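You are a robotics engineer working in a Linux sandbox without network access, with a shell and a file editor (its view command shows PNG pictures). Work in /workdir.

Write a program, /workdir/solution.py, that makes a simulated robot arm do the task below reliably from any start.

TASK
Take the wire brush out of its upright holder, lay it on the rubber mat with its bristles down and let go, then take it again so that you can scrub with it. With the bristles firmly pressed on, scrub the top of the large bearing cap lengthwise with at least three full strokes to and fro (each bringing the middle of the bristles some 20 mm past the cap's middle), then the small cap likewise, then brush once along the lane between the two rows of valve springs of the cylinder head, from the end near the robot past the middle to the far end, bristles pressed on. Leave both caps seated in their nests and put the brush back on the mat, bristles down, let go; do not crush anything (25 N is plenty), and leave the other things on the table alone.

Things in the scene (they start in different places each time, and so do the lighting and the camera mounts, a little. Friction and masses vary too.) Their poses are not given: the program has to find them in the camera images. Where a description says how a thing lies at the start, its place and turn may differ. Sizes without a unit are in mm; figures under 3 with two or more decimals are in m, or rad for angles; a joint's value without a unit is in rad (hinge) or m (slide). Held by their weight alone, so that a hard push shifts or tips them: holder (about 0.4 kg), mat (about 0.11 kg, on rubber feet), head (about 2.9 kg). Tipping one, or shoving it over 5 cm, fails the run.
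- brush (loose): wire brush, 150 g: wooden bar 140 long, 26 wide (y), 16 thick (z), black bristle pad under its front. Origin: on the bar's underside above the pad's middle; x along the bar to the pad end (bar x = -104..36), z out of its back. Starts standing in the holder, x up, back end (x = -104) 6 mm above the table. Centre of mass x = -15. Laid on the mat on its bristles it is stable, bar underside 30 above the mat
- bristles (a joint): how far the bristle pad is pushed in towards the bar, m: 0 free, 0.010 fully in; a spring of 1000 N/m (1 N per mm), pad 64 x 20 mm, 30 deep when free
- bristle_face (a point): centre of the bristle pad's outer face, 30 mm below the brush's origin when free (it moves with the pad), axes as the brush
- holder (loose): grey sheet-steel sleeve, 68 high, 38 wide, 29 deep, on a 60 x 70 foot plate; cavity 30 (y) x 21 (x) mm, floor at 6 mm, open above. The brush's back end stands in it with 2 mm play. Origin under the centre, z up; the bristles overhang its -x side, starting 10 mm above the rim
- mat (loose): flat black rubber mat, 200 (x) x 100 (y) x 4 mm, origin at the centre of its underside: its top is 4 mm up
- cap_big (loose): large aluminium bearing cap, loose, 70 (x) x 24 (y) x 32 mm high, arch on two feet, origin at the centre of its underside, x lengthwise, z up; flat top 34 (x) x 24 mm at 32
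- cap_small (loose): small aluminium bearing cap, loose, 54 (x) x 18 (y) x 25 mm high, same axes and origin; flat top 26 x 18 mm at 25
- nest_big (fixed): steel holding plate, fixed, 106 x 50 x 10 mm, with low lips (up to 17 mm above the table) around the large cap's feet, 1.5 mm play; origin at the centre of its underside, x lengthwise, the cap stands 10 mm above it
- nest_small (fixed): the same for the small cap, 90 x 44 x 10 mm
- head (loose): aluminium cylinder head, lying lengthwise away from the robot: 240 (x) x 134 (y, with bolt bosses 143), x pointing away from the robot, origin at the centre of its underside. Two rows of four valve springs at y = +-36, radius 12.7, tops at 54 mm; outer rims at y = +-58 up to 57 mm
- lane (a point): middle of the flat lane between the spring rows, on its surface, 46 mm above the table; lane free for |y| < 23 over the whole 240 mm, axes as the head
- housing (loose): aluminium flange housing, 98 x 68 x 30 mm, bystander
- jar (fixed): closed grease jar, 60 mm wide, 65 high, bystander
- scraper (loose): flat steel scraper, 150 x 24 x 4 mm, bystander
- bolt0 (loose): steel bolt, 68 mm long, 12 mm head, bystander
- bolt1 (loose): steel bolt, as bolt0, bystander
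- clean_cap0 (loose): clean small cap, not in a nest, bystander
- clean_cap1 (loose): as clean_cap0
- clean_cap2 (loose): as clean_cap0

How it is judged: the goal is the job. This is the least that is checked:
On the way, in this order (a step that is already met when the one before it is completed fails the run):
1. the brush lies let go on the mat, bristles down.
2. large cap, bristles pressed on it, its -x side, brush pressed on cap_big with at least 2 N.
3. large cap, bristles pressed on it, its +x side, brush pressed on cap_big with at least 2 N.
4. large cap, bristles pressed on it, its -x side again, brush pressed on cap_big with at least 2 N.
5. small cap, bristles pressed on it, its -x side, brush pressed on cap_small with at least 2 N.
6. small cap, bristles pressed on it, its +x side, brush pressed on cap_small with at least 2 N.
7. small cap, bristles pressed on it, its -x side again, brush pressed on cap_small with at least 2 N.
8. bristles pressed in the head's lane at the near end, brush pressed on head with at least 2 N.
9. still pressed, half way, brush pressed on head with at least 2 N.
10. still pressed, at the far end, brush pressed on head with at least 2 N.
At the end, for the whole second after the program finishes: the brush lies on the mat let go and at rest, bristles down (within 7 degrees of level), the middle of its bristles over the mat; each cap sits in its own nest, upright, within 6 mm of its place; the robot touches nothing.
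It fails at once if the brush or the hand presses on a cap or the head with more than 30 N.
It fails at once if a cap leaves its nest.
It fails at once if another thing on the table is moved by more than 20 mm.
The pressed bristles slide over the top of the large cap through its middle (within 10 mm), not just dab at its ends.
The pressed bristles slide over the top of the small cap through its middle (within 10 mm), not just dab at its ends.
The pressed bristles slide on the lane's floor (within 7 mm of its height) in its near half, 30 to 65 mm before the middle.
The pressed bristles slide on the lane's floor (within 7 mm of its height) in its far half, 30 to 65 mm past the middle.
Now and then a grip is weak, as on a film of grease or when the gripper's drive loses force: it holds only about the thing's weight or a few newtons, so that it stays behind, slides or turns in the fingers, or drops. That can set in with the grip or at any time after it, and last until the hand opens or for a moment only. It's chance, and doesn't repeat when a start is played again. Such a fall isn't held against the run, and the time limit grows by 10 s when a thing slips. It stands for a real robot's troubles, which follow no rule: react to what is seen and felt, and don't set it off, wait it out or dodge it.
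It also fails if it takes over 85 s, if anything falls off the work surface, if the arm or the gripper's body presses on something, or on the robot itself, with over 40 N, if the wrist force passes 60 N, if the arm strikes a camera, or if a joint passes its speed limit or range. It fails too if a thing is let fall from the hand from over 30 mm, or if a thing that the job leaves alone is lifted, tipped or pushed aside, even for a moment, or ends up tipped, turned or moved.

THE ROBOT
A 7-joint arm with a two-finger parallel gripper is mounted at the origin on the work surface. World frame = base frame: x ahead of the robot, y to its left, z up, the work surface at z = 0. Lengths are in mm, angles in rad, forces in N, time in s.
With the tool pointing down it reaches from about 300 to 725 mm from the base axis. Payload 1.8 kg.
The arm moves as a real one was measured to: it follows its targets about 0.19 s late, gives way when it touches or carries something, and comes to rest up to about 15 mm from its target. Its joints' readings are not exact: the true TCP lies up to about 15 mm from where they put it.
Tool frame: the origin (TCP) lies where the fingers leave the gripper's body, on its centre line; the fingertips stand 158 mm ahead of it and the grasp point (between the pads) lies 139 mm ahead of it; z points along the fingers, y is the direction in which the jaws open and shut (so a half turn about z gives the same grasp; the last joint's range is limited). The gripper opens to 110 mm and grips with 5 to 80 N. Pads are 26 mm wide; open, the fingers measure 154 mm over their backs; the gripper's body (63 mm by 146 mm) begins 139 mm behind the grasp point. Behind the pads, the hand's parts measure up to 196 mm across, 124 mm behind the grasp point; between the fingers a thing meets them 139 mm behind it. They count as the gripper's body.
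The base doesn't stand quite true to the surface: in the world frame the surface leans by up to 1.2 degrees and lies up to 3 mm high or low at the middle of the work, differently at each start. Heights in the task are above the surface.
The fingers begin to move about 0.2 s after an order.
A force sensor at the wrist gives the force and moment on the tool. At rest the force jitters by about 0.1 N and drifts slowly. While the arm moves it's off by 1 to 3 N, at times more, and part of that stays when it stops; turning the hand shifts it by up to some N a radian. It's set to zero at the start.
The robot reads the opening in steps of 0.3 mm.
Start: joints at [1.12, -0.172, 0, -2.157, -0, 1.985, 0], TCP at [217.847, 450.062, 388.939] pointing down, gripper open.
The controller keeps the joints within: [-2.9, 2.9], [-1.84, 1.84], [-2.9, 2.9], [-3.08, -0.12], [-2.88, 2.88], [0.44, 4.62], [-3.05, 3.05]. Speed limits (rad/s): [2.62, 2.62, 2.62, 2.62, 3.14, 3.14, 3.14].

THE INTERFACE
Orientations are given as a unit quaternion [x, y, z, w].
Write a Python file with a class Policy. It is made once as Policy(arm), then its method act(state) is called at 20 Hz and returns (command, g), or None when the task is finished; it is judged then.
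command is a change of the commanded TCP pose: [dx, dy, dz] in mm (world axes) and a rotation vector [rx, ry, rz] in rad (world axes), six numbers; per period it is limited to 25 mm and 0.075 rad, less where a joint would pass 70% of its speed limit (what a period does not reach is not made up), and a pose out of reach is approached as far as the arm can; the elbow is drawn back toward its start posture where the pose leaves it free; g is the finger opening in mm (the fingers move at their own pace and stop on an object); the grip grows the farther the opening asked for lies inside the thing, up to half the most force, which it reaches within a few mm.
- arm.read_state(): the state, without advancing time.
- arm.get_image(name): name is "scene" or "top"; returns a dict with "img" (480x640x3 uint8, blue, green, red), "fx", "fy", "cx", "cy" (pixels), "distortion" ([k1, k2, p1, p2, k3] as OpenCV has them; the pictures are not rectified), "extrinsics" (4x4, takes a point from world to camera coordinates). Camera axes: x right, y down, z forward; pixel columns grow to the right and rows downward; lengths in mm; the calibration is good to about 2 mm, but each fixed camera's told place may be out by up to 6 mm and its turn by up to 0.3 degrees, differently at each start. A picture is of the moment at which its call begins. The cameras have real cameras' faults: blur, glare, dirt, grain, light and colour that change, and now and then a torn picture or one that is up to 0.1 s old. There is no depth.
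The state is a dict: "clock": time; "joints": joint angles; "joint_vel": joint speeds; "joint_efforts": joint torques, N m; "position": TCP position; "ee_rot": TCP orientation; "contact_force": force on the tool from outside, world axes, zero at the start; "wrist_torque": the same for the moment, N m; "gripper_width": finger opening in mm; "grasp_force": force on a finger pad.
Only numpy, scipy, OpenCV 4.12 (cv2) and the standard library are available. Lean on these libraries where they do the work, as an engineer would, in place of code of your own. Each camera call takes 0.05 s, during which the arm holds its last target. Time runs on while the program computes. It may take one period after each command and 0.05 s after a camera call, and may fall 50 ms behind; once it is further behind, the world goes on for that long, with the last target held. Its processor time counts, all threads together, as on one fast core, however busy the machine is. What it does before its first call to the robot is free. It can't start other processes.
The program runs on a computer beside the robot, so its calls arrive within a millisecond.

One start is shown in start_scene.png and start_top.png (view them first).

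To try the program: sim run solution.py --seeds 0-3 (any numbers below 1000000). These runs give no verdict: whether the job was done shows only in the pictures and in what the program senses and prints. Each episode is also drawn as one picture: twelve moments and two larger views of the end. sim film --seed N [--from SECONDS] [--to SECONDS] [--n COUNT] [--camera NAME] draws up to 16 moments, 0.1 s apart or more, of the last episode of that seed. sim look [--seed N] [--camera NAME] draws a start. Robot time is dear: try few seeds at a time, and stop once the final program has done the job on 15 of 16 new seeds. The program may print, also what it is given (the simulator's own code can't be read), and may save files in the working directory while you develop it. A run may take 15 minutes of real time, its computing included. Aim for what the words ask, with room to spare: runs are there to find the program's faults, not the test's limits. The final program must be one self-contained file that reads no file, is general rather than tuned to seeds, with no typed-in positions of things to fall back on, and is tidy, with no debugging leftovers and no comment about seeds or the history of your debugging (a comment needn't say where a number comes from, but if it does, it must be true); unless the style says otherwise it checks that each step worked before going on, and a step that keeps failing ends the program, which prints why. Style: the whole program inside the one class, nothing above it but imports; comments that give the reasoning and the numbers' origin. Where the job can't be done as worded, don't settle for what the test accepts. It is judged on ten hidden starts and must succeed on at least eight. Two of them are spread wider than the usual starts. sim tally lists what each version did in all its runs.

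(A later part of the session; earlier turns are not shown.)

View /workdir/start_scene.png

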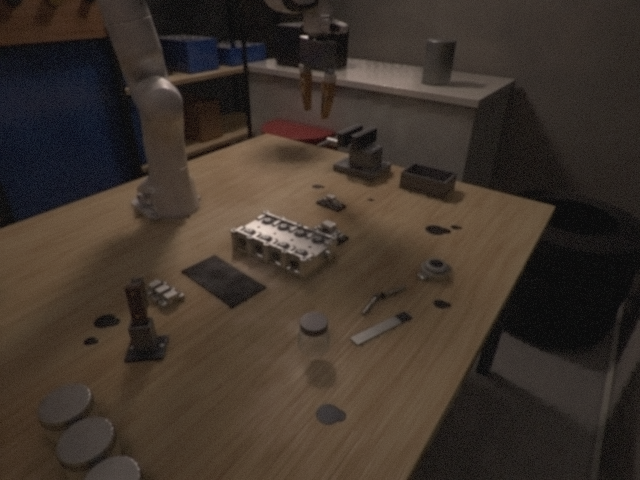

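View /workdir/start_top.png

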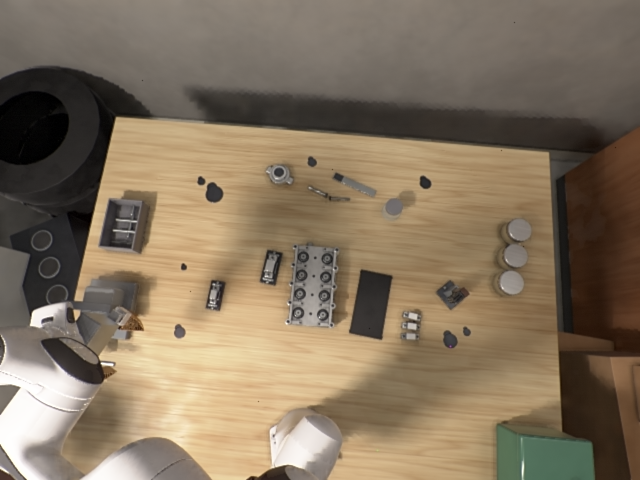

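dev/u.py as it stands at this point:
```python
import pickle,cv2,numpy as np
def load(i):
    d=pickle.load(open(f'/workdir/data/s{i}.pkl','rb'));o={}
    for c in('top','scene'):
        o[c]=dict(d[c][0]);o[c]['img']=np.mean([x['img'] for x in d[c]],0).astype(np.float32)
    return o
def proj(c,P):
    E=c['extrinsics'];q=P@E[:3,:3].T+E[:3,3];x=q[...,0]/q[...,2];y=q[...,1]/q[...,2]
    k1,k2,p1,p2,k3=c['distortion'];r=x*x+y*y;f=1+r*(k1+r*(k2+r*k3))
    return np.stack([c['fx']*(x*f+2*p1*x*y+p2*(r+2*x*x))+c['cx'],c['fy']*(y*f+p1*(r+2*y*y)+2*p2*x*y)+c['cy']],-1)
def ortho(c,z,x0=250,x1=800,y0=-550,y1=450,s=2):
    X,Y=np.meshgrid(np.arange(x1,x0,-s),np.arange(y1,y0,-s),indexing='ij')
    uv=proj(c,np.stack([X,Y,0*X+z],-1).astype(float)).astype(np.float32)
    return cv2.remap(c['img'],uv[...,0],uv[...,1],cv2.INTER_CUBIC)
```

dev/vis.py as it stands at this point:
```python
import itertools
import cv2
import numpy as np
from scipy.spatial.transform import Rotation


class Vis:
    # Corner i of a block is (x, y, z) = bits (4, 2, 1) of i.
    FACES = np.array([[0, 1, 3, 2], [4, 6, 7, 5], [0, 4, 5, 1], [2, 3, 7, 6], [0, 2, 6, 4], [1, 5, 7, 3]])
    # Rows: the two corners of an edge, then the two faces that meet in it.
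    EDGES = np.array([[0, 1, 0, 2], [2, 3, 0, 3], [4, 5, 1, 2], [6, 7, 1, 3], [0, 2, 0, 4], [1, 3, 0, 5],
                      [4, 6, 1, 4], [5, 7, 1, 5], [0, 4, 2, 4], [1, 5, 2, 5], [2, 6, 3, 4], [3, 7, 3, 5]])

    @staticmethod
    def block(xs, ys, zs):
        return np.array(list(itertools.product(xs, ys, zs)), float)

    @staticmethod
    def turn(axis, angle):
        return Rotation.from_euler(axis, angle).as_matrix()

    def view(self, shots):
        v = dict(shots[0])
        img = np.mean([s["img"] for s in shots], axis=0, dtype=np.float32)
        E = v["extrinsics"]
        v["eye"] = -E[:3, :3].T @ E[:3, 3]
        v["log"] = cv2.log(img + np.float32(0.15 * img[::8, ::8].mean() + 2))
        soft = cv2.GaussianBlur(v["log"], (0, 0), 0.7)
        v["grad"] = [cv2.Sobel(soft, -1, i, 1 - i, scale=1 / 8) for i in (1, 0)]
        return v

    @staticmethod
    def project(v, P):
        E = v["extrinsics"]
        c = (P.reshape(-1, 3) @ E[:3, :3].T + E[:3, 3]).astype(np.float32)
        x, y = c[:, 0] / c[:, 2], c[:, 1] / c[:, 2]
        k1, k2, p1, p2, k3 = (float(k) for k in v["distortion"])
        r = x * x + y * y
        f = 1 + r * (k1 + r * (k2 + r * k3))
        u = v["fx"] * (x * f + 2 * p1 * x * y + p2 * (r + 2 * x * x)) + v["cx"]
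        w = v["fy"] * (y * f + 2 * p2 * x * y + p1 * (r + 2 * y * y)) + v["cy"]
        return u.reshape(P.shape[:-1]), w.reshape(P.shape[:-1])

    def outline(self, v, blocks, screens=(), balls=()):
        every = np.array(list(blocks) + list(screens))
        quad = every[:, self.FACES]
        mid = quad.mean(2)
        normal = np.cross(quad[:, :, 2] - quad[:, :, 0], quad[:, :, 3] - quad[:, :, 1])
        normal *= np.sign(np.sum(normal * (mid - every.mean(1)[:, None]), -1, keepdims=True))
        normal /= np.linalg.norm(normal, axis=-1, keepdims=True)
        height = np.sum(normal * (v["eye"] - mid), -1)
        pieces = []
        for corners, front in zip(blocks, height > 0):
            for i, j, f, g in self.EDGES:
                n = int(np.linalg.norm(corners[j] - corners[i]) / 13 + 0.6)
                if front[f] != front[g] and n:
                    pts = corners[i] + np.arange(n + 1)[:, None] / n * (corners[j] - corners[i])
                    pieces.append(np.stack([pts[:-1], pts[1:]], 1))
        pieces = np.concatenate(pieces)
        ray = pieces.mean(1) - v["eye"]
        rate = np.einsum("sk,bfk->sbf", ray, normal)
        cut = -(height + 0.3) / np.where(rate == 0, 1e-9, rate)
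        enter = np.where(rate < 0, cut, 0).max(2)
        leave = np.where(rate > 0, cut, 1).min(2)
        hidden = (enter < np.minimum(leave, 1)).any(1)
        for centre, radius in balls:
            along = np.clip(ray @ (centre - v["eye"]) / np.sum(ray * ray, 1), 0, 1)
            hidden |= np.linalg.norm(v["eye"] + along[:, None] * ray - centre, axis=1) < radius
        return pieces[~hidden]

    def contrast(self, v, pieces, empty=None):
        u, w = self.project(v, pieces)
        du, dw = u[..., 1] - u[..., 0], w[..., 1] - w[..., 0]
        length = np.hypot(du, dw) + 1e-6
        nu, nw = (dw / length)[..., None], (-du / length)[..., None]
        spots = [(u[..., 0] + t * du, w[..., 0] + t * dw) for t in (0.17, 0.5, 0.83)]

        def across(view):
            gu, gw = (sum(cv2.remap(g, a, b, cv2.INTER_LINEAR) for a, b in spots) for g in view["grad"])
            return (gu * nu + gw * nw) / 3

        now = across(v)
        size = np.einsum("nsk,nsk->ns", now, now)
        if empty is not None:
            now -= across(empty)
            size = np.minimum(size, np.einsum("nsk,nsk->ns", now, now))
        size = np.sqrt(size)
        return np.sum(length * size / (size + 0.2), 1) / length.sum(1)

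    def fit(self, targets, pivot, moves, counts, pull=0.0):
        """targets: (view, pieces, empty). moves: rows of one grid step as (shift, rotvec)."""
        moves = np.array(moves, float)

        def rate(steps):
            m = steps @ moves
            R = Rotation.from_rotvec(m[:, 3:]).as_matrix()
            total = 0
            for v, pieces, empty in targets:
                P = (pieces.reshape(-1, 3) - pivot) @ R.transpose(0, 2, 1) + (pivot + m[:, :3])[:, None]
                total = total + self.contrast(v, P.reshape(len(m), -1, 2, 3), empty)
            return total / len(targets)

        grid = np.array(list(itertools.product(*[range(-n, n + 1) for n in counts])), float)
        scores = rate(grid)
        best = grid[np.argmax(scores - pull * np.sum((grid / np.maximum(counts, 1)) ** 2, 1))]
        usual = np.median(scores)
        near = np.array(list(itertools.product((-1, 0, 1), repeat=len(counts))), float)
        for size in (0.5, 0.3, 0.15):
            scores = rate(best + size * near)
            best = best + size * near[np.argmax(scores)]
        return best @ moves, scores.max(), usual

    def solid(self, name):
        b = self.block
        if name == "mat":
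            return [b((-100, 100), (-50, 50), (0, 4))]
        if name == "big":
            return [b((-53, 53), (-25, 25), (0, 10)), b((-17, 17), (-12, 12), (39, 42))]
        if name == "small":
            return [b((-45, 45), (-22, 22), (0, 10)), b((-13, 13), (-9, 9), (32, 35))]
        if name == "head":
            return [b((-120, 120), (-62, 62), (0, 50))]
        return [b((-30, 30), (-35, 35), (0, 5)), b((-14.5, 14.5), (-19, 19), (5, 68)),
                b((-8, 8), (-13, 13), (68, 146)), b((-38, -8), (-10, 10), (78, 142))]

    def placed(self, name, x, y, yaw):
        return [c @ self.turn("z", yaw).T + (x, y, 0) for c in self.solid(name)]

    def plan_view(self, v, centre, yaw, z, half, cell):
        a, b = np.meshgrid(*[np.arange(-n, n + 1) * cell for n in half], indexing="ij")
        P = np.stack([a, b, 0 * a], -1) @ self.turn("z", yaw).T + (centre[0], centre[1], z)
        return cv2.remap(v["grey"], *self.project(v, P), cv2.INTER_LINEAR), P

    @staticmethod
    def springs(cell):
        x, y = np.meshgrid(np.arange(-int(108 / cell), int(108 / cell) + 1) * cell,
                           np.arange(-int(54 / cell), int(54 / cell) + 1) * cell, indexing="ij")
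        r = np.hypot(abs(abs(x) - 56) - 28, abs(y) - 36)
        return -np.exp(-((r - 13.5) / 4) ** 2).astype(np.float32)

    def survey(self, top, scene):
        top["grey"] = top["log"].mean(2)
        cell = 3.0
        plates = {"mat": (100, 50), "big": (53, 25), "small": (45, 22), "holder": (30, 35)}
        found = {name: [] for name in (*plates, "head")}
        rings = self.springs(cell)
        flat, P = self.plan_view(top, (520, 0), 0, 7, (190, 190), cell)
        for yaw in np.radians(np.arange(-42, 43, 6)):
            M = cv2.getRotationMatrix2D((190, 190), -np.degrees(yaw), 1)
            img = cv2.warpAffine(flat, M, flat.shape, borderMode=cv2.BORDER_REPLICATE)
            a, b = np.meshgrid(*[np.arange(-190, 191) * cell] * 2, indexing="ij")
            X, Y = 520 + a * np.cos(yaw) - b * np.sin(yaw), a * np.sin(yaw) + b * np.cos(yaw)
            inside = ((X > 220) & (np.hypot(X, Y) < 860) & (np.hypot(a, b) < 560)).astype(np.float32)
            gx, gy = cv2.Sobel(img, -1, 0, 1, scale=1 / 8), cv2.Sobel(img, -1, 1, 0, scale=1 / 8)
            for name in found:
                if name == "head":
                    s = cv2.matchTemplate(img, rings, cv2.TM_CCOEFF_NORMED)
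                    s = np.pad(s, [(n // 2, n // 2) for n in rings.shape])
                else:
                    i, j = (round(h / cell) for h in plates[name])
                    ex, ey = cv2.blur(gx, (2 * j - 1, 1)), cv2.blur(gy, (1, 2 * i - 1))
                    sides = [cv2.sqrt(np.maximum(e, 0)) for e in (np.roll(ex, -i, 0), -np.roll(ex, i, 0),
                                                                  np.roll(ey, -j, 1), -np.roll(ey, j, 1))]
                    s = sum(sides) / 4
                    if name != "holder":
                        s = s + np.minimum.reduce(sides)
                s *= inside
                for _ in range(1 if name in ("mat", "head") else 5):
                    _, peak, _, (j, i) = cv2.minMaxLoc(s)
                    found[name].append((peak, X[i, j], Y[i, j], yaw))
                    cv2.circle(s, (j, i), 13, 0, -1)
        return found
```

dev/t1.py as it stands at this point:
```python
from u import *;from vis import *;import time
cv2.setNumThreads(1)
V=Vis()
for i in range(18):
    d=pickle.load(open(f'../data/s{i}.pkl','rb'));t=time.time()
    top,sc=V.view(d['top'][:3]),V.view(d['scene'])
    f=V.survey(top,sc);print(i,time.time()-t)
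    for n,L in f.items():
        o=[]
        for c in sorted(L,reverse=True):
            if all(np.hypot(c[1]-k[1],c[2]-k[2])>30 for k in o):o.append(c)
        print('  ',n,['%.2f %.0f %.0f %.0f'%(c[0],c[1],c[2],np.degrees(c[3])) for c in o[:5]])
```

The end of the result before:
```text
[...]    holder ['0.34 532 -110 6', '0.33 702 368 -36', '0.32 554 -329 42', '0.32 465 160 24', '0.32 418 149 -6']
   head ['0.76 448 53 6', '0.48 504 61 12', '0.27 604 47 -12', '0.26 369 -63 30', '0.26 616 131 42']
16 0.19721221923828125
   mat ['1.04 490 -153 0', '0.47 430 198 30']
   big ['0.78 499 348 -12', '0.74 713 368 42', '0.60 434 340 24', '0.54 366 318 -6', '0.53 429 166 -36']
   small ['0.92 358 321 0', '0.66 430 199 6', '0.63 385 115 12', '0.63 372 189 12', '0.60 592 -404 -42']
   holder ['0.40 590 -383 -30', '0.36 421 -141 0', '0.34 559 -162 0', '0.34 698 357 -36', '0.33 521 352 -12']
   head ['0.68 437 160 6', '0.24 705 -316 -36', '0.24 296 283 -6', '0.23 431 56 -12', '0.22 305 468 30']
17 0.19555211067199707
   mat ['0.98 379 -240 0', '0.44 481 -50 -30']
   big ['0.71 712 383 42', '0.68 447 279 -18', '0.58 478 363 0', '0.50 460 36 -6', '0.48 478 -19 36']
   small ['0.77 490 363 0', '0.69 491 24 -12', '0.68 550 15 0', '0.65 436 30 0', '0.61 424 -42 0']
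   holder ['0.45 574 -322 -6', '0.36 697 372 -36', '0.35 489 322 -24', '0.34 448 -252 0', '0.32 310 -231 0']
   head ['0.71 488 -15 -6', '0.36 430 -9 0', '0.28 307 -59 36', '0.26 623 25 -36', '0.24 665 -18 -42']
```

```bash
cd /workdir/dev; python3 - <<'E'
s=open('vis.py').read()
s=s[:s.index('    def placed(')]
s=s.replace('''    def view(self, shots):
        v = dict(shots[0])
''','''    def view(self, name, shots):
        v = dict(shots[0], name=name, told=shots[0]["extrinsics"])
''').replace('''        E = v["extrinsics"]
        v["eye"] = -E[:3, :3].T @ E[:3, 3]
''','').replace('''for i in (1, 0)]
        return v''','''for i in (1, 0)]
        return self.aim(v)''')
s+='''
    SLOT = {"joints": slice(0, 7), "top": slice(7, 13), "scene": slice(13, 19), "table": slice(19, 22),
            "mat": slice(22, 24), "head": slice(24, 26), "big": slice(26, 28), "small": slice(28, 30),
            "holder": slice(30, 32), "brush": slice(32, 34)}

    def __init__(self):
        camera = [3.0] * 3 + [0.0025] * 3
        self.x = np.zeros(34)
        self.cov = np.diag(np.array([0.006] * 7 + camera * 2 + [2, 0.01, 0.01] + [100] * 12) ** 2)
        self.yaw = {}

    def aim(self, v):
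        told = v["told"]
        eye = -told[:3, :3].T @ told[:3, 3]
        error = self.x[self.SLOT[v["name"]]]
        T = np.eye(4)
        T[:3, :3] = Rotation.from_rotvec(error[3:]).as_matrix()
        T[:3, 3] = error[:3] + eye - T[:3, :3] @ eye
        E = v["extrinsics"] = told @ T
        v["eye"] = -E[:3, :3].T @ E[:3, 3]
        return v

    def on_table(self, x, y, yaw):
        z0, sx, sy = self.x[self.SLOT["table"]]
        lean = Rotation.from_rotvec([sy, -sx, 0]).as_matrix()
        return np.array([x, y, z0 + sx * (x - 500) + sy * y]), lean @ self.turn("z", yaw)

    def place_of(self, name):
        return self.on_table(*self.x[self.SLOT[name]], self.yaw[name])

    @staticmethod
    def moved(blocks, pose):
        return [c @ pose[1].T + pose[0] for c in blocks]

    def learn(self, H, surprise, sigma):
        S = H @ self.cov @ H.T + np.eye(len(H)) * sigma ** 2
        d = surprise @ np.linalg.solve(S, surprise)
        if d > 16:
            return False
        K = self.cov @ H.T @ np.linalg.inv(S)
        self.x += K @ surprise
        self.cov -= K @ H @ self.cov
        return True

    def across_ray(self, v, point):
        ray = point - v["eye"]
        right = np.cross(v["extrinsics"][1, :3], ray)
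        down = np.cross(ray, right)
        return np.array([right / np.linalg.norm(right), down / np.linalg.norm(down)])

    def sighted(self, v, point, D, offset, sigma):
        D = D.copy()
        D[:, self.SLOT[v["name"]]] = np.hstack([np.eye(3), np.cross(np.eye(3), point - v["eye"]).T])
        B = self.across_ray(v, point)
        return self.learn(B @ D, B @ offset, sigma)

    def thing_rates(self, name):
        x, y = self.x[self.SLOT[name]]
        D = np.zeros((3, len(self.x)))
        D[:2, self.SLOT[name]] = np.eye(2)
        D[2, self.SLOT["table"]] = 1, x - 500, y
        return D

    def plan_view(self, v, x, y, yaw, z, half, cell):
        a, b = np.meshgrid(*[np.arange(-n, n + 1) * cell for n in half], indexing="ij")
        p, R = self.on_table(x, y, yaw)
        P = np.stack([a, b, np.full_like(a, z)], -1) @ R.T + p
        return cv2.remap(v["log"], *self.project(v, P), cv2.INTER_LINEAR).mean(2)

    @staticmethod
    def springs(cell):
        x, y = np.meshgrid(*[np.arange(-int(h / cell), int(h / cell) + 1) * cell for h in (108, 54)], indexing="ij")
        r = np.hypot(abs(abs(x) - 56) - 28, abs(y) - 36)
        return -np.exp(-((r - 13.5) / 4) ** 2).astype(np.float32)

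    def candidates(self, top):
        cell, n = 3.0, 190
        flat = self.plan_view(top, 520, 0, 0, 7, (n, n), cell)
        a, b = np.meshgrid(*[np.arange(-n, n + 1, dtype=np.float32) * cell] * 2, indexing="ij")
        turned = []
        for degrees in range(-42, 43, 6):
            c, s = float(np.cos(np.radians(degrees))), float(np.sin(np.radians(degrees)))
            img = cv2.warpAffine(flat, cv2.getRotationMatrix2D((n, n), -degrees, 1), flat.shape,
                                 borderMode=cv2.BORDER_REPLICATE)
            X, Y = 520 + a * c - b * s, a * s + b * c
            free = (X > 220) & (X * X + Y * Y < 860 ** 2) & (a * a + b * b < 560 ** 2)
            turned.append((np.radians(degrees), img, X, Y, free))
        found = {}
        for name in ("head", "mat", "big", "small", "holder"):
            peaks = []
            for yaw, img, X, Y, free in turned:
                if name == "head":
                    rings = self.springs(cell)
                    score = cv2.matchTemplate(img, rings, cv2.TM_CCOEFF_NORMED)
                    score = np.pad(score, [(k // 2, k // 2) for k in rings.shape])
                else:
                    i, j = np.round(self.solid(name)[0][7, :2] / cell).astype(int)
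                    ends = cv2.blur(cv2.Sobel(img, -1, 0, 1), (2 * j - 1, 1))
                    flanks = cv2.blur(cv2.Sobel(img, -1, 1, 0), (1, 2 * i - 1))
                    sides = (np.roll(ends, -i, 0), -np.roll(ends, i, 0), np.roll(flanks, -j, 1), -np.roll(flanks, j, 1))
                    sides = [cv2.sqrt(np.maximum(side, 0)) for side in sides]
                    score = sum(sides) / 4 + (name != "holder") * np.minimum.reduce(sides)
                score *= free
                for _ in range(1 if name in ("head", "mat") else 5):
                    _, peak, _, (j, i) = cv2.minMaxLoc(score)
                    peaks.append((peak, X[i, j], Y[i, j], yaw))
                    cv2.circle(score, (j, i), 13, 0, -1)
            found[name] = []
            for peak, x, y, yaw in sorted(peaks, reverse=True):
                if all(np.hypot(x - other[0], y - other[1]) > 30 for other in found[name]):
                    found[name].append((float(x), float(y), yaw))
            if name in ("head", "mat"):
                x, y, yaw = found[name][0]
                hx, hy = self.solid(name)[0][7, :2] + 12
                c, s = float(np.cos(yaw)), float(np.sin(yaw))
                for _, _, X, Y, free in turned:
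                    free &= (abs((X - x) * c + (Y - y) * s) > hx) | (abs((Y - y) * c - (X - x) * s) > hy)
        return found

    def fit_flat(self, views, name, x, y, yaw, counts):
        pose = self.on_table(x, y, yaw)
        blocks = self.moved(self.solid(name), pose)
        moves = [[2.5, 0, 0, 0, 0, 0], [0, 2.5, 0, 0, 0, 0], [0, 0, 0, 0, 0, 0.06 if name != "mat" else 0.03]]
        m, score, _ = self.fit([(v, self.outline(v, blocks), None) for v in views], pose[0], moves, counts)
        return score, x + m[0], y + m[1], yaw + m[5]

    def fit_head(self, top, x, y, yaw):
        rings, tries = self.springs(1.5), []
        for turn in yaw + np.radians(np.arange(-5, 5.1, 1)):
            score = cv2.matchTemplate(self.plan_view(top, x, y, turn, 49, (92, 50), 1.5), rings, cv2.TM_CCOEFF_NORMED)
            _, peak, _, (j, i) = cv2.minMaxLoc(score)
            shift = self.turn("z", turn)[:2, :2] @ (np.array([i, j]) - np.array(score.shape) // 2) * 1.5
            tries.append((peak, x + shift[0], y + shift[1], turn))
        return max(tries)

    def fit_nest(self, top, name, x, y, yaw):
        score, x, y, yaw = self.fit_flat([top], name, x, y, yaw, (2, 2, 2))
        plate, cap = (c[7] for c in self.solid(name))
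        bright = self.plan_view(top, x, y, yaw, cap[2], (3, 2), 3.0).mean()
        rim = self.plan_view(top, x, y, yaw, 10, ((plate[:2] - 4) / 2).astype(int), 2.0)
        dark = np.median(np.r_[rim[:, 0], rim[:, -1]])
        return score * np.clip((bright - dark) / 0.25, 0, 1), x, y, yaw

    def register(self, name, fit, top, scene):
        _, x, y, self.yaw[name] = fit
        slot = self.SLOT[name]
        self.cov[slot, :] = self.cov[:, slot] = 0
        self.cov[slot, slot] = np.eye(2) * 100 ** 2
        self.x[slot] = x, y
        for v in (top, scene):
            if v is None:
                continue
            self.aim(v)
            blocks = self.moved(self.solid(name), self.place_of(name))
            pieces = self.outline(v, blocks, self.moved(self.solid("head"), self.place_of("head")) if name in ("big", "small") else ())
            if len(pieces) < 12:
                continue
            point = pieces.mean((0, 1))
            offset = np.zeros(6)
            if name != "head":
                moves = np.hstack([2 * self.across_ray(v, point), np.zeros((2, 3))])
                n = 1 if v is top else 8
                offset, score, usual = self.fit([(v, pieces, None)], point, moves, (n, n), 0.03)
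            ok = self.sighted(v, point, self.thing_rates(name), offset[:3], 1.2)
            if name != "head": self.dbg.append('%s %s %s %.2f %.2f %d' % (name, v["name"], np.round(self.across_ray(v, point)@offset[:3], 1), score, usual, ok))
        self.aim(top)

    def survey(self, top, scene):
        self.dbg = []
        found = self.candidates(top)
        f = self.fit_head(top, *found["head"][0]); self.dbg.append(np.round(f, 2))
        self.register("head", f, top, None)
        self.register("mat", self.fit_flat([top], "mat", *found["mat"][0], (2, 2, 3)), top, scene)
        self.aim(scene)
        nests = [[self.fit_nest(top, name, *c) for c in found[name][:6]] for name in ("big", "small")]
        self.dbg += [np.round(sorted(n)[::-1][:3], 2).tolist() for n in nests]
        big, small = max((pair for pair in itertools.product(*nests) if np.hypot(*np.subtract(*pair)[1:3]) > 45),
                         key=lambda pair: pair[0][0] + pair[1][0])
        spots = [c for c in found["holder"] if all(np.hypot(c[0] - n[1], c[1] - n[2]) > 45 for n in (big, small))]
        tries = [self.fit_flat([top, scene], "holder", x, y, yaw + quarter * np.pi / 2, (1, 1, 1))
                 for x, y, yaw in spots[:4] for quarter in (-1, 0, 1)]
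        self.dbg.append(np.round(sorted(tries)[::-1][:4], 2).tolist())
        holder = self.fit_flat([top, scene], "holder", *max(tries)[1:], (2, 2, 2))
        self.register("holder", holder, top, scene)
        self.register("big", big, top, scene)
        self.register("small", small, top, scene)
'''
open('vis.py','w').write(s)
E
cat >> u.py <<'E'
def draw(V,v,pcs,box=None,z=3,pad=12):
    u,w=V.project(v,pcs)
    if box is None: box=(int(u.min())-pad,int(w.min())-pad,int(u.max())+pad,int(w.max())+pad)
    x0,y0,x1,y1=box
    m=np.exp(cv2.getRectSubPix(v['log'][...,0].copy(),(x1-x0,y1-y0),((x0+x1-1)/2,(y0+y1-1)/2))[...,None]*[1,0,0]+cv2.getRectSubPix(v['log'][...,1].copy(),(x1-x0,y1-y0),((x0+x1-1)/2,(y0+y1-1)/2))[...,None]*[0,1,0]+cv2.getRectSubPix(v['log'][...,2].copy(),(x1-x0,y1-y0),((x0+x1-1)/2,(y0+y1-1)/2))[...,None]*[0,0,1])
    m=(m/np.percentile(m,97)*240).clip(0,255).astype(np.uint8);m=cv2.resize(m,None,fx=z,fy=z,interpolation=cv2.INTER_CUBIC)
    for a,b in zip(u,w):
        p=[(int(((a[k]-x0+.5)*z-.5)*16),int(((b[k]-y0+.5)*z-.5)*16)) for k in(0,1)]
        q=tuple(int(.5*(p[0][k]+p[1][k])) for k in (0,1))
        cv2.line(m,p[0],q,(0,255,0),1,cv2.LINE_AA,4)
    return m
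def tile(ims,n,fn='a.png'):
    H=max(m.shape[0] for m in ims);W=max(m.shape[1] for m in ims)
    ims=[np.pad(m,((0,H-m.shape[0]),(0,W-m.shape[1]),(0,0))) for m in ims]
    while len(ims)%n: ims.append(ims[0]*0)
    cv2.imwrite('/workdir/dev/'+fn,np.vstack([np.hstack(ims[i:i+n]) for i in range(0,len(ims),n)]))
def around(V,v,P,h):
    u,w=V.project(v,np.array([P]));u,w=int(u[0]),int(w[0]);return (u-h,w-h,u+h,w+h)
E
cat > t1.py <<'E'
from u import *;from vis import *;import time
cv2.setNumThreads(1);np.set_printoptions(precision=2,suppress=True,linewidth=200)
ims=[]
for i in range(18):
    V=Vis()
    d=pickle.load(open(f'../data/s{i}.pkl','rb'));t=time.time()
    top,sc=V.view('top',d['top'][:3]),V.view('scene',d['scene'])
    f=V.survey(top,sc);print(i,time.time()-t,V.x[19:22]*[1,57,57],V.x[7:10],V.x[13:16])
    for l in V.dbg:
        if ' top ' not in str(l):print('   ',l)
    for n in ('holder','big','small'):
        for v in (top,sc):
            V.aim(v);b=V.moved(V.solid(n),V.place_of(n));h=60 if (n,v['name'])==('holder','scene') else 30
            ims.append(draw(V,v,V.outline(v,b),around(V,v,np.mean(b,(0,1)),h),180//h*1/2*1 if 0 else 90/h))
tile(ims,12)
E
OMP_NUM_THREADS=1 python3 t1.py
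```

View /workdir/dev/a.png

```text
0 0.6065211296081543 [1.25 1.44 0.76] [ 1.44  0.62 -1.54] [-1.44 -0.63  4.35]
    [  0.79 600.56 -37.12  -0.1 ]
    mat scene [-6.  -6.7] 0.49 0.19 1
    [[0.6, 550.12, 200.12, -0.05], [0.39, 727.22, 377.52, 0.63], [0.21, 295.25, -304.75, -0.07]]
    [[0.14, 318.04, -431.12, -0.9], [0.0, 811.18, 44.93, -0.07], [0.0, 721.17, 368.47, 0.39]]
    [[0.45, 536.2, -342.17, -0.63], [0.3, 536.32, -340.54, 1.06], [0.3, 537.2, -342.29, -2.08], [0.23, 704.08, 371.65, 0.72]]
    holder scene [-0.6  2.7] 0.46 0.16 1
    big scene [ 1.  -6.3] 0.51 0.31 1
    small scene [-3. 10.] 0.31 0.17 1
1 0.6656200885772705 [-1.24 -0.34  0.27] [-0.54  2.18 -0.8 ] [ 0.54 -2.19 -2.  ]
    [  0.83 537.92 151.66  -0.02]
    mat scene [-3.   9.3] 0.49 0.19 1
    [[0.58, 640.32, 301.18, -0.16], [0.46, 487.74, 366.51, 0.35], [0.37, 717.51, 379.54, 0.62]]
    [[0.61, 494.3, 368.55, 0.34], [0.5, 645.78, 297.08, -0.07], [0.12, 315.63, -428.11, -0.87]]
    [[0.39, 548.98, -349.97, 0.44], [0.3, 549.23, -349.97, -1.11], [0.29, 548.48, -348.47, 2.1], [0.25, 704.88, 354.13, -1.58]]
    holder scene [-1.4  1. ] 0.39 0.19 1
    big scene [0.7 3.7] 0.47 0.29 1
    small scene [ 3.3 -2.3] 0.49 0.29 1
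2 0.6330392360687256 [0.46 0.1  0.64] [ 1.44 -0.03  0.97] [-1.45  0.03  0.06]
    [  0.83 547.01  38.69   0.03]
    mat scene [-3.3  0.3] 0.60 0.22 1
    [[0.67, 578.27, 188.68, -0.22], [0.47, 459.63, 319.48, 0.22], [0.36, 727.72, 377.14, 0.7]]
    [[0.6, 464.23, 322.45, 0.2], [0.22, 587.98, 176.21, 0.35], [0.19, 637.95, -349.99, -0.67]]
    [[0.45, 638.75, -329.12, -0.05], [0.34, 637.12, -328.75, -1.45], [0.33, 637.12, -330.75, 1.69], [0.25, 720.12, 201.0, 0.05]]
    holder scene [-0.7 -0.7] 0.38 0.20 1
    big scene [-5. -5.] 0.40 0.29 1
    small scene [-0. -2.] 0.52 0.31 1
3 0.5460710525512695 [-0.41  0.36 -0.08] [-0.87  0.79 -0.83] [ 0.88 -0.8  -0.09]
    [  0.85 628.63  14.07   0.14]
    mat scene [-0.   4.7] 0.51 0.24 1
    [[0.61, 523.33, 171.63, -0.13], [0.43, 560.03, 286.59, -0.1], [0.07, 350.62, -336.25, 0.04]]
    [[0.47, 534.03, 165.38, -0.14], [0.14, 320.27, -436.43, -0.88], [0.0, 695.1, -58.57, -0.14]]
    [[0.44, 607.09, -325.99, 0.35], [0.34, 604.09, -326.74, -1.14], [0.33, 605.96, -323.87, 2.0], [0.25, 755.02, 169.43, -0.09]]
    holder scene [ 1.3 -3. ] 0.42 0.22 1
    big scene [ 3.9 -1. ] 0.34 0.26 1
    small scene [-1.6 -1. ] 0.42 0.30 1
4 0.5505225658416748 [ 0.81 -0.31  0.17] [ 0.68 -1.13  0.14] [-0.68  1.14  1.68]
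    [  0.84 659.44  29.21  -0.05]
    mat scene [ 0.  -6.7] 0.61 0.23 1
    [[0.63, 576.05, 353.71, 0.08], [0.5, 395.47, 407.78, -0.19], [0.38, 712.82, 373.84, 0.71]]
    [[0.64, 389.3, 407.18, -0.25], [0.0, 711.18, 364.51, 0.36], [0.0, 592.3, 342.43, 0.63]]
    [[0.43, 581.05, -371.34, -0.72], [0.33, 578.92, -371.34, -2.42], [0.31, 578.92, -369.97, 0.72], [0.26, 692.07, 365.05, 1.06]]
    holder scene [1.3 2.6] 0.45 0.17 1
    big scene [-0.7 -1.3] 0.50 0.28 1
    small scene [-2.4 -0.4] 0.52 0.30 1
5 0.5901341438293457 [-1.35 -0.38 -0.28] [-0.92  0.91  0.01] [ 0.93 -0.91 -3.03]
    [  0.85 486.79  14.61   0.1 ]
    mat scene [0.3 5.7] 0.59 0.27 1
    [[0.65, 470.67, 163.82, -0.31], [0.47, 610.35, 239.82, -0.34], [0.3, 724.41, 373.12, 0.62]]
    [[0.64, 605.81, 241.39, -0.31], [0.4, 479.46, 158.32, 0.46], [0.11, 718.34, 373.08, 0.7]]
    [[0.45, 631.0, -329.12, 0.06], [0.33, 629.25, -325.38, 1.69], [0.31, 629.62, -326.62, -1.45], [0.25, 716.88, 139.75, -0.09]]
    holder scene [0.3 3.3] 0.43 0.20 1
    big scene [-0.4  8. ] 0.46 0.35 1
    small scene [ -3.3 -12.7] 0.54 0.29 0
6 0.6103978157043457 [ 0.25 -0.05  0.07] [ 0.24 -0.58 -0.02] [-0.24  0.58  0.59]
    [  0.86 460.56   5.9    0.09]
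    mat scene [ 3.3 -4.3] 0.63 0.21 1
    [[0.69, 415.38, 167.88, -0.04], [0.48, 577.38, 340.5, 0.0], [0.38, 717.17, 376.34, 0.68]]
    [[0.65, 573.12, 340.25, 0.01], [0.17, 318.91, -436.6, -0.88], [0.15, 593.26, -240.38, -0.7]]
    [[0.45, 590.82, -235.04, 0.43], [0.33, 586.94, -232.04, 2.11], [0.31, 588.19, -231.66, -1.04], [0.25, 693.83, 367.1, 1.06]]
    holder scene [-2.4  2.3] 0.40 0.20 1
    big scene [ 1.3 -0.4] 0.44 0.30 1
    small scene [-0.  -3.3] 0.50 0.29 1
7 0.5900976657867432 [0.37 0.14 0.72] [-0.49  0.12 -1.49] [ 0.5  -0.12  2.34]
    [  0.83 599.48 -73.68   0.02]
    mat scene [2.3 0. ] 0.61 0.23 1
    [[0.65, 541.29, 190.46, 0.34], [0.49, 594.19, 322.12, -0.34], [0.39, 282.95, -384.22, -0.87]]
    [[0.53, 537.37, 187.0, 0.27], [0.51, 589.28, 318.65, -0.56], [0.29, 267.62, -363.5, -0.08]]
    [[0.47, 571.0, -225.0, 0.01], [0.32, 568.5, -221.38, -1.45], [0.32, 569.38, -222.12, 1.69], [0.26, 302.25, -394.4, -1.1]]
    holder scene [-0.  -0.3] 0.40 0.20 1
    big scene [ 0.3 -6.7] 0.47 0.22 1
    small scene [ 3.  -1.3] 0.45 0.27 1
8 0.6479887962341309 [-1.01 -0.2  -0.09] [-1.09 -0.9   1.47] [ 1.09  0.91 -3.74]
    [  0.84 509.5  -14.87  -0.02]
    mat scene [5.  4.3] 0.53 0.25 1
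    [[0.69, 669.93, 168.11, 0.1], [0.49, 344.48, 292.66, -0.16], [0.41, 722.18, 372.74, 0.72]]
    [[0.67, 336.59, 293.58, -0.16], [0.06, 526.63, -337.11, 0.56], [0.0, 720.79, 363.2, 0.38]]
    [[0.49, 518.06, -301.52, 0.49], [0.37, 516.43, -302.77, -1.26], [0.36, 513.81, -304.02, 1.91], [0.27, 520.13, -332.26, -0.1]]
    holder scene [1.7 1.7] 0.50 0.22 1
    big scene [-3.3  5. ] 0.50 0.26 1
    small scene [-1.  2.] 0.45 0.31 1
9 0.6188845634460449 [ 0.66 -0.32 -0.06] [ 2.19 -0.17  0.94] [-2.2   0.18  0.55]
    [  0.86 471.04 106.55   0.09]
    mat scene [-8. -6.] 0.63 0.22 1
    [[0.65, 606.91, 299.39, 0.16], [0.44, 451.57, 305.35, 0.31], [0.37, 722.01, 376.38, 0.71]]
    [[0.6, 445.76, 305.81, 0.35], [0.2, 546.51, -353.87, -0.69], [0.0, 718.9, 364.14, 0.36]]
    [[0.47, 560.1, -327.53, 0.52], [0.34, 560.1, -328.41, 2.1], [0.34, 560.1, -328.78, -1.04], [0.24, 569.12, -360.12, 0.05]]
    holder scene [1.3 2. ] 0.45 0.20 1
    big scene [-1.3  3.3] 0.49 0.32 1
    small scene [-1.  -1.4] 0.51 0.38 1
10 0.623671293258667 [ 0.19 -0.56  0.55] [-0.98 -1.22 -0.51] [0.99 1.22 0.94]
    [  0.85 456.04 121.38   0.12]
    mat scene [ 4.7 -4.3] 0.63 0.24 1
    [[0.62, 397.45, 315.94, 0.28], [0.48, 584.5, 350.15, 0.32], [0.39, 721.41, 377.75, 0.71]]
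    [[0.67, 581.41, 348.53, 0.32], [0.52, 407.21, 317.82, 0.35], [0.13, 318.56, -430.98, -0.9]]
    [[0.44, 584.66, -376.16, -0.34], [0.29, 585.78, -382.79, 1.03], [0.28, 585.41, -382.04, -2.06], [0.26, 718.77, 392.96, -0.36]]
    holder scene [2.  6.7] 0.47 0.19 1
    big scene [-1.3  0.7] 0.46 0.33 1
    small scene [1.3 0.7] 0.51 0.30 1
11 0.6181869506835938 [-0.74 -0.   -0.25] [-0.42  0.4   0.79] [ 0.42 -0.4  -2.47]
    [  0.9  516.96 -99.73   0.09]
    mat scene [-0.3  4.7] 0.63 0.24 1
    [[0.54, 558.25, 249.12, 0.04], [0.38, 597.0, 331.75, 0.01], [0.29, 713.21, 372.43, 0.63]]
    [[0.53, 604.0, 331.0, 0.0], [0.41, 563.52, 250.79, -0.03], [0.23, 708.32, 370.54, 0.75]]
    [[0.41, 413.61, -413.89, -0.81], [0.27, 409.86, -409.76, 0.76], [0.25, 407.11, -410.14, -2.3], [0.23, 687.35, 361.27, -2.19]]
    holder scene [ 1.7 -2. ] 0.47 0.22 1
    big scene [-1.3  3.7] 0.47 0.28 1
    small scene [ 0.7 -0.4] 0.44 0.28 1
12 0.6171326637268066 [-0.85  0.85 -0.45] [-0.42  0.67  0.57] [ 0.42 -0.67 -2.47]
    [  0.85 597.92 109.71  -0.02]
    mat scene [-0.3  6. ] 0.59 0.22 1
    [[0.66, 339.82, 338.9, -0.22], [0.47, 499.0, 392.38, 0.18], [0.38, 722.01, 374.48, 0.65]]
    [[0.66, 508.41, 392.12, 0.27], [0.56, 341.38, 338.12, -0.15], [0.22, 279.91, 377.85, -0.72]]
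    [[0.35, 495.38, -385.91, -0.42], [0.26, 707.91, 363.57, -0.51], [0.25, 488.13, -385.91, 1.03], [0.24, 486.0, -385.91, -2.1]]
    holder scene [ 1.  -2.3] 0.42 0.18 1
    big scene [-1.   7.7] 0.46 0.31 1
    small scene [ 0.6 -3.7] 0.42 0.25 1
13 0.6323294639587402 [ 0.12 -0.09  0.31] [1.45 0.76 0.35] [-1.46 -0.77 -0.09]
    [  0.79 642.85 136.82  -0.03]
    mat scene [-7.  -0.3] 0.59 0.22 1
    [[0.42, 570.88, 391.38, -0.0], [0.38, 419.0, 175.38, 0.04], [0.15, 721.36, 376.87, 0.67]]
    [[0.5, 411.62, 175.75, 0.02], [0.4, 579.12, 392.88, -0.01], [0.1, 319.92, -435.01, -0.88]]
    [[0.45, 629.25, -322.5, -0.03], [0.3, 628.88, -318.38, 1.69], [0.29, 630.5, -322.88, -1.45], [0.21, 627.97, -351.28, -1.49]]
    holder scene [0.3 2.3] 0.47 0.21 1
    big scene [-1.7 -0. ] 0.48 0.31 1
    small scene [ 0.3 -0.3] 0.48 0.31 1
14 0.5274157524108887 [-0.07  0.12 -0.17] [ 0.18  0.2  -0.05] [-0.17 -0.2  -0.11]
    [  0.86 604.08 169.34   0.02]
    mat scene [-1.7 -0.3] 0.64 0.28 1
    [[0.63, 540.2, 331.98, -0.13], [0.43, 433.5, 169.25, 0.03], [0.35, 715.39, 380.31, 0.65]]
    [[0.55, 401.38, 168.38, -0.05], [0.19, 316.34, -431.0, -0.9], [0.0, 528.46, 316.86, -0.56]]
    [[0.42, 501.07, -269.98, 0.53], [0.33, 501.82, -269.98, -0.94], [0.32, 501.07, -269.61, 2.21], [0.24, 693.17, 371.67, 1.06]]
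    holder scene [0.3 0.3] 0.46 0.22 1
    big scene [0.7 1.7] 0.42 0.28 1
    small scene [2.7 1.7] 0.48 0.30 1
15 0.5923008918762207 [-0.75 -0.05  0.68] [-0.6   0.98 -0.45] [ 0.6  -0.98 -1.24]
    [  0.88 442.32  50.55   0.12]
    mat scene [-0.7  5.7] 0.58 0.20 1
    [[0.6, 451.27, 201.63, 0.31], [0.46, 500.0, 325.52, 0.34], [0.37, 723.0, 377.96, 0.63]]
    [[0.62, 494.69, 324.74, 0.34], [0.0, 568.34, -338.0, -0.91], [0.0, 494.59, 138.17, 0.3]]
    [[0.31, 556.74, -330.15, 2.41], [0.3, 556.74, -329.78, -0.72], [0.27, 558.62, -331.4, 0.62], [0.24, 707.11, 364.83, -0.51]]
    holder scene [1.3 3.3] 0.30 0.19 1
    big scene [ 1.7 -1. ] 0.41 0.26 1
    small scene [-0.3 -1.3] 0.47 0.27 1
16 0.602445125579834 [ 0.08  0.48 -0.32] [-1.75 -2.45  0.28] [ 1.76  2.46 -0.09]
    [  0.85 431.69 153.4    0.14]
    mat scene [10.7 -3.6] 0.53 0.17 1
    [[0.63, 501.02, 350.12, -0.15], [0.48, 368.0, 323.67, -0.1], [0.4, 719.72, 372.6, 0.65]]
    [[0.65, 360.88, 324.38, -0.07], [0.55, 505.26, 348.95, -0.07], [0.0, 716.91, 364.02, 0.35]]
    [[0.37, 594.61, -378.33, -0.57], [0.26, 695.85, 361.61, -2.14], [0.26, 696.35, 361.61, 1.06], [0.25, 700.1, 354.36, -0.51]]
    holder scene [ 1.7 -1. ] 0.32 0.08 1
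    big scene [1. 1.] 0.42 0.26 1
    small scene [-3.   4.7] 0.40 0.26 1
17 0.5462017059326172 [-1.06 -0.03  1.14] [-1.55  0.84 -0.68] [ 1.56 -0.84 -1.7 ]
    [  0.85 482.34 -13.93  -0.14]
    mat scene [ 2.7 11. ] 0.58 0.16 1
    [[0.61, 451.23, 275.56, -0.22], [0.48, 485.38, 361.38, -0.02], [0.39, 717.13, 381.29, 0.72]]
    [[0.62, 492.5, 361.25, -0.02], [0.53, 460.14, 269.64, -0.19], [0.06, 271.09, -422.46, 0.44]]
    [[0.45, 578.47, -326.12, -0.05], [0.33, 578.1, -322.49, 1.58], [0.32, 578.47, -323.99, -1.56], [0.25, 700.63, 375.49, -0.58]]
    holder scene [0.  3.3] 0.42 0.20 1
    big scene [-1.3 -4.7] 0.54 0.32 1
    small scene [-0. -1.] 0.53 0.31 1
```

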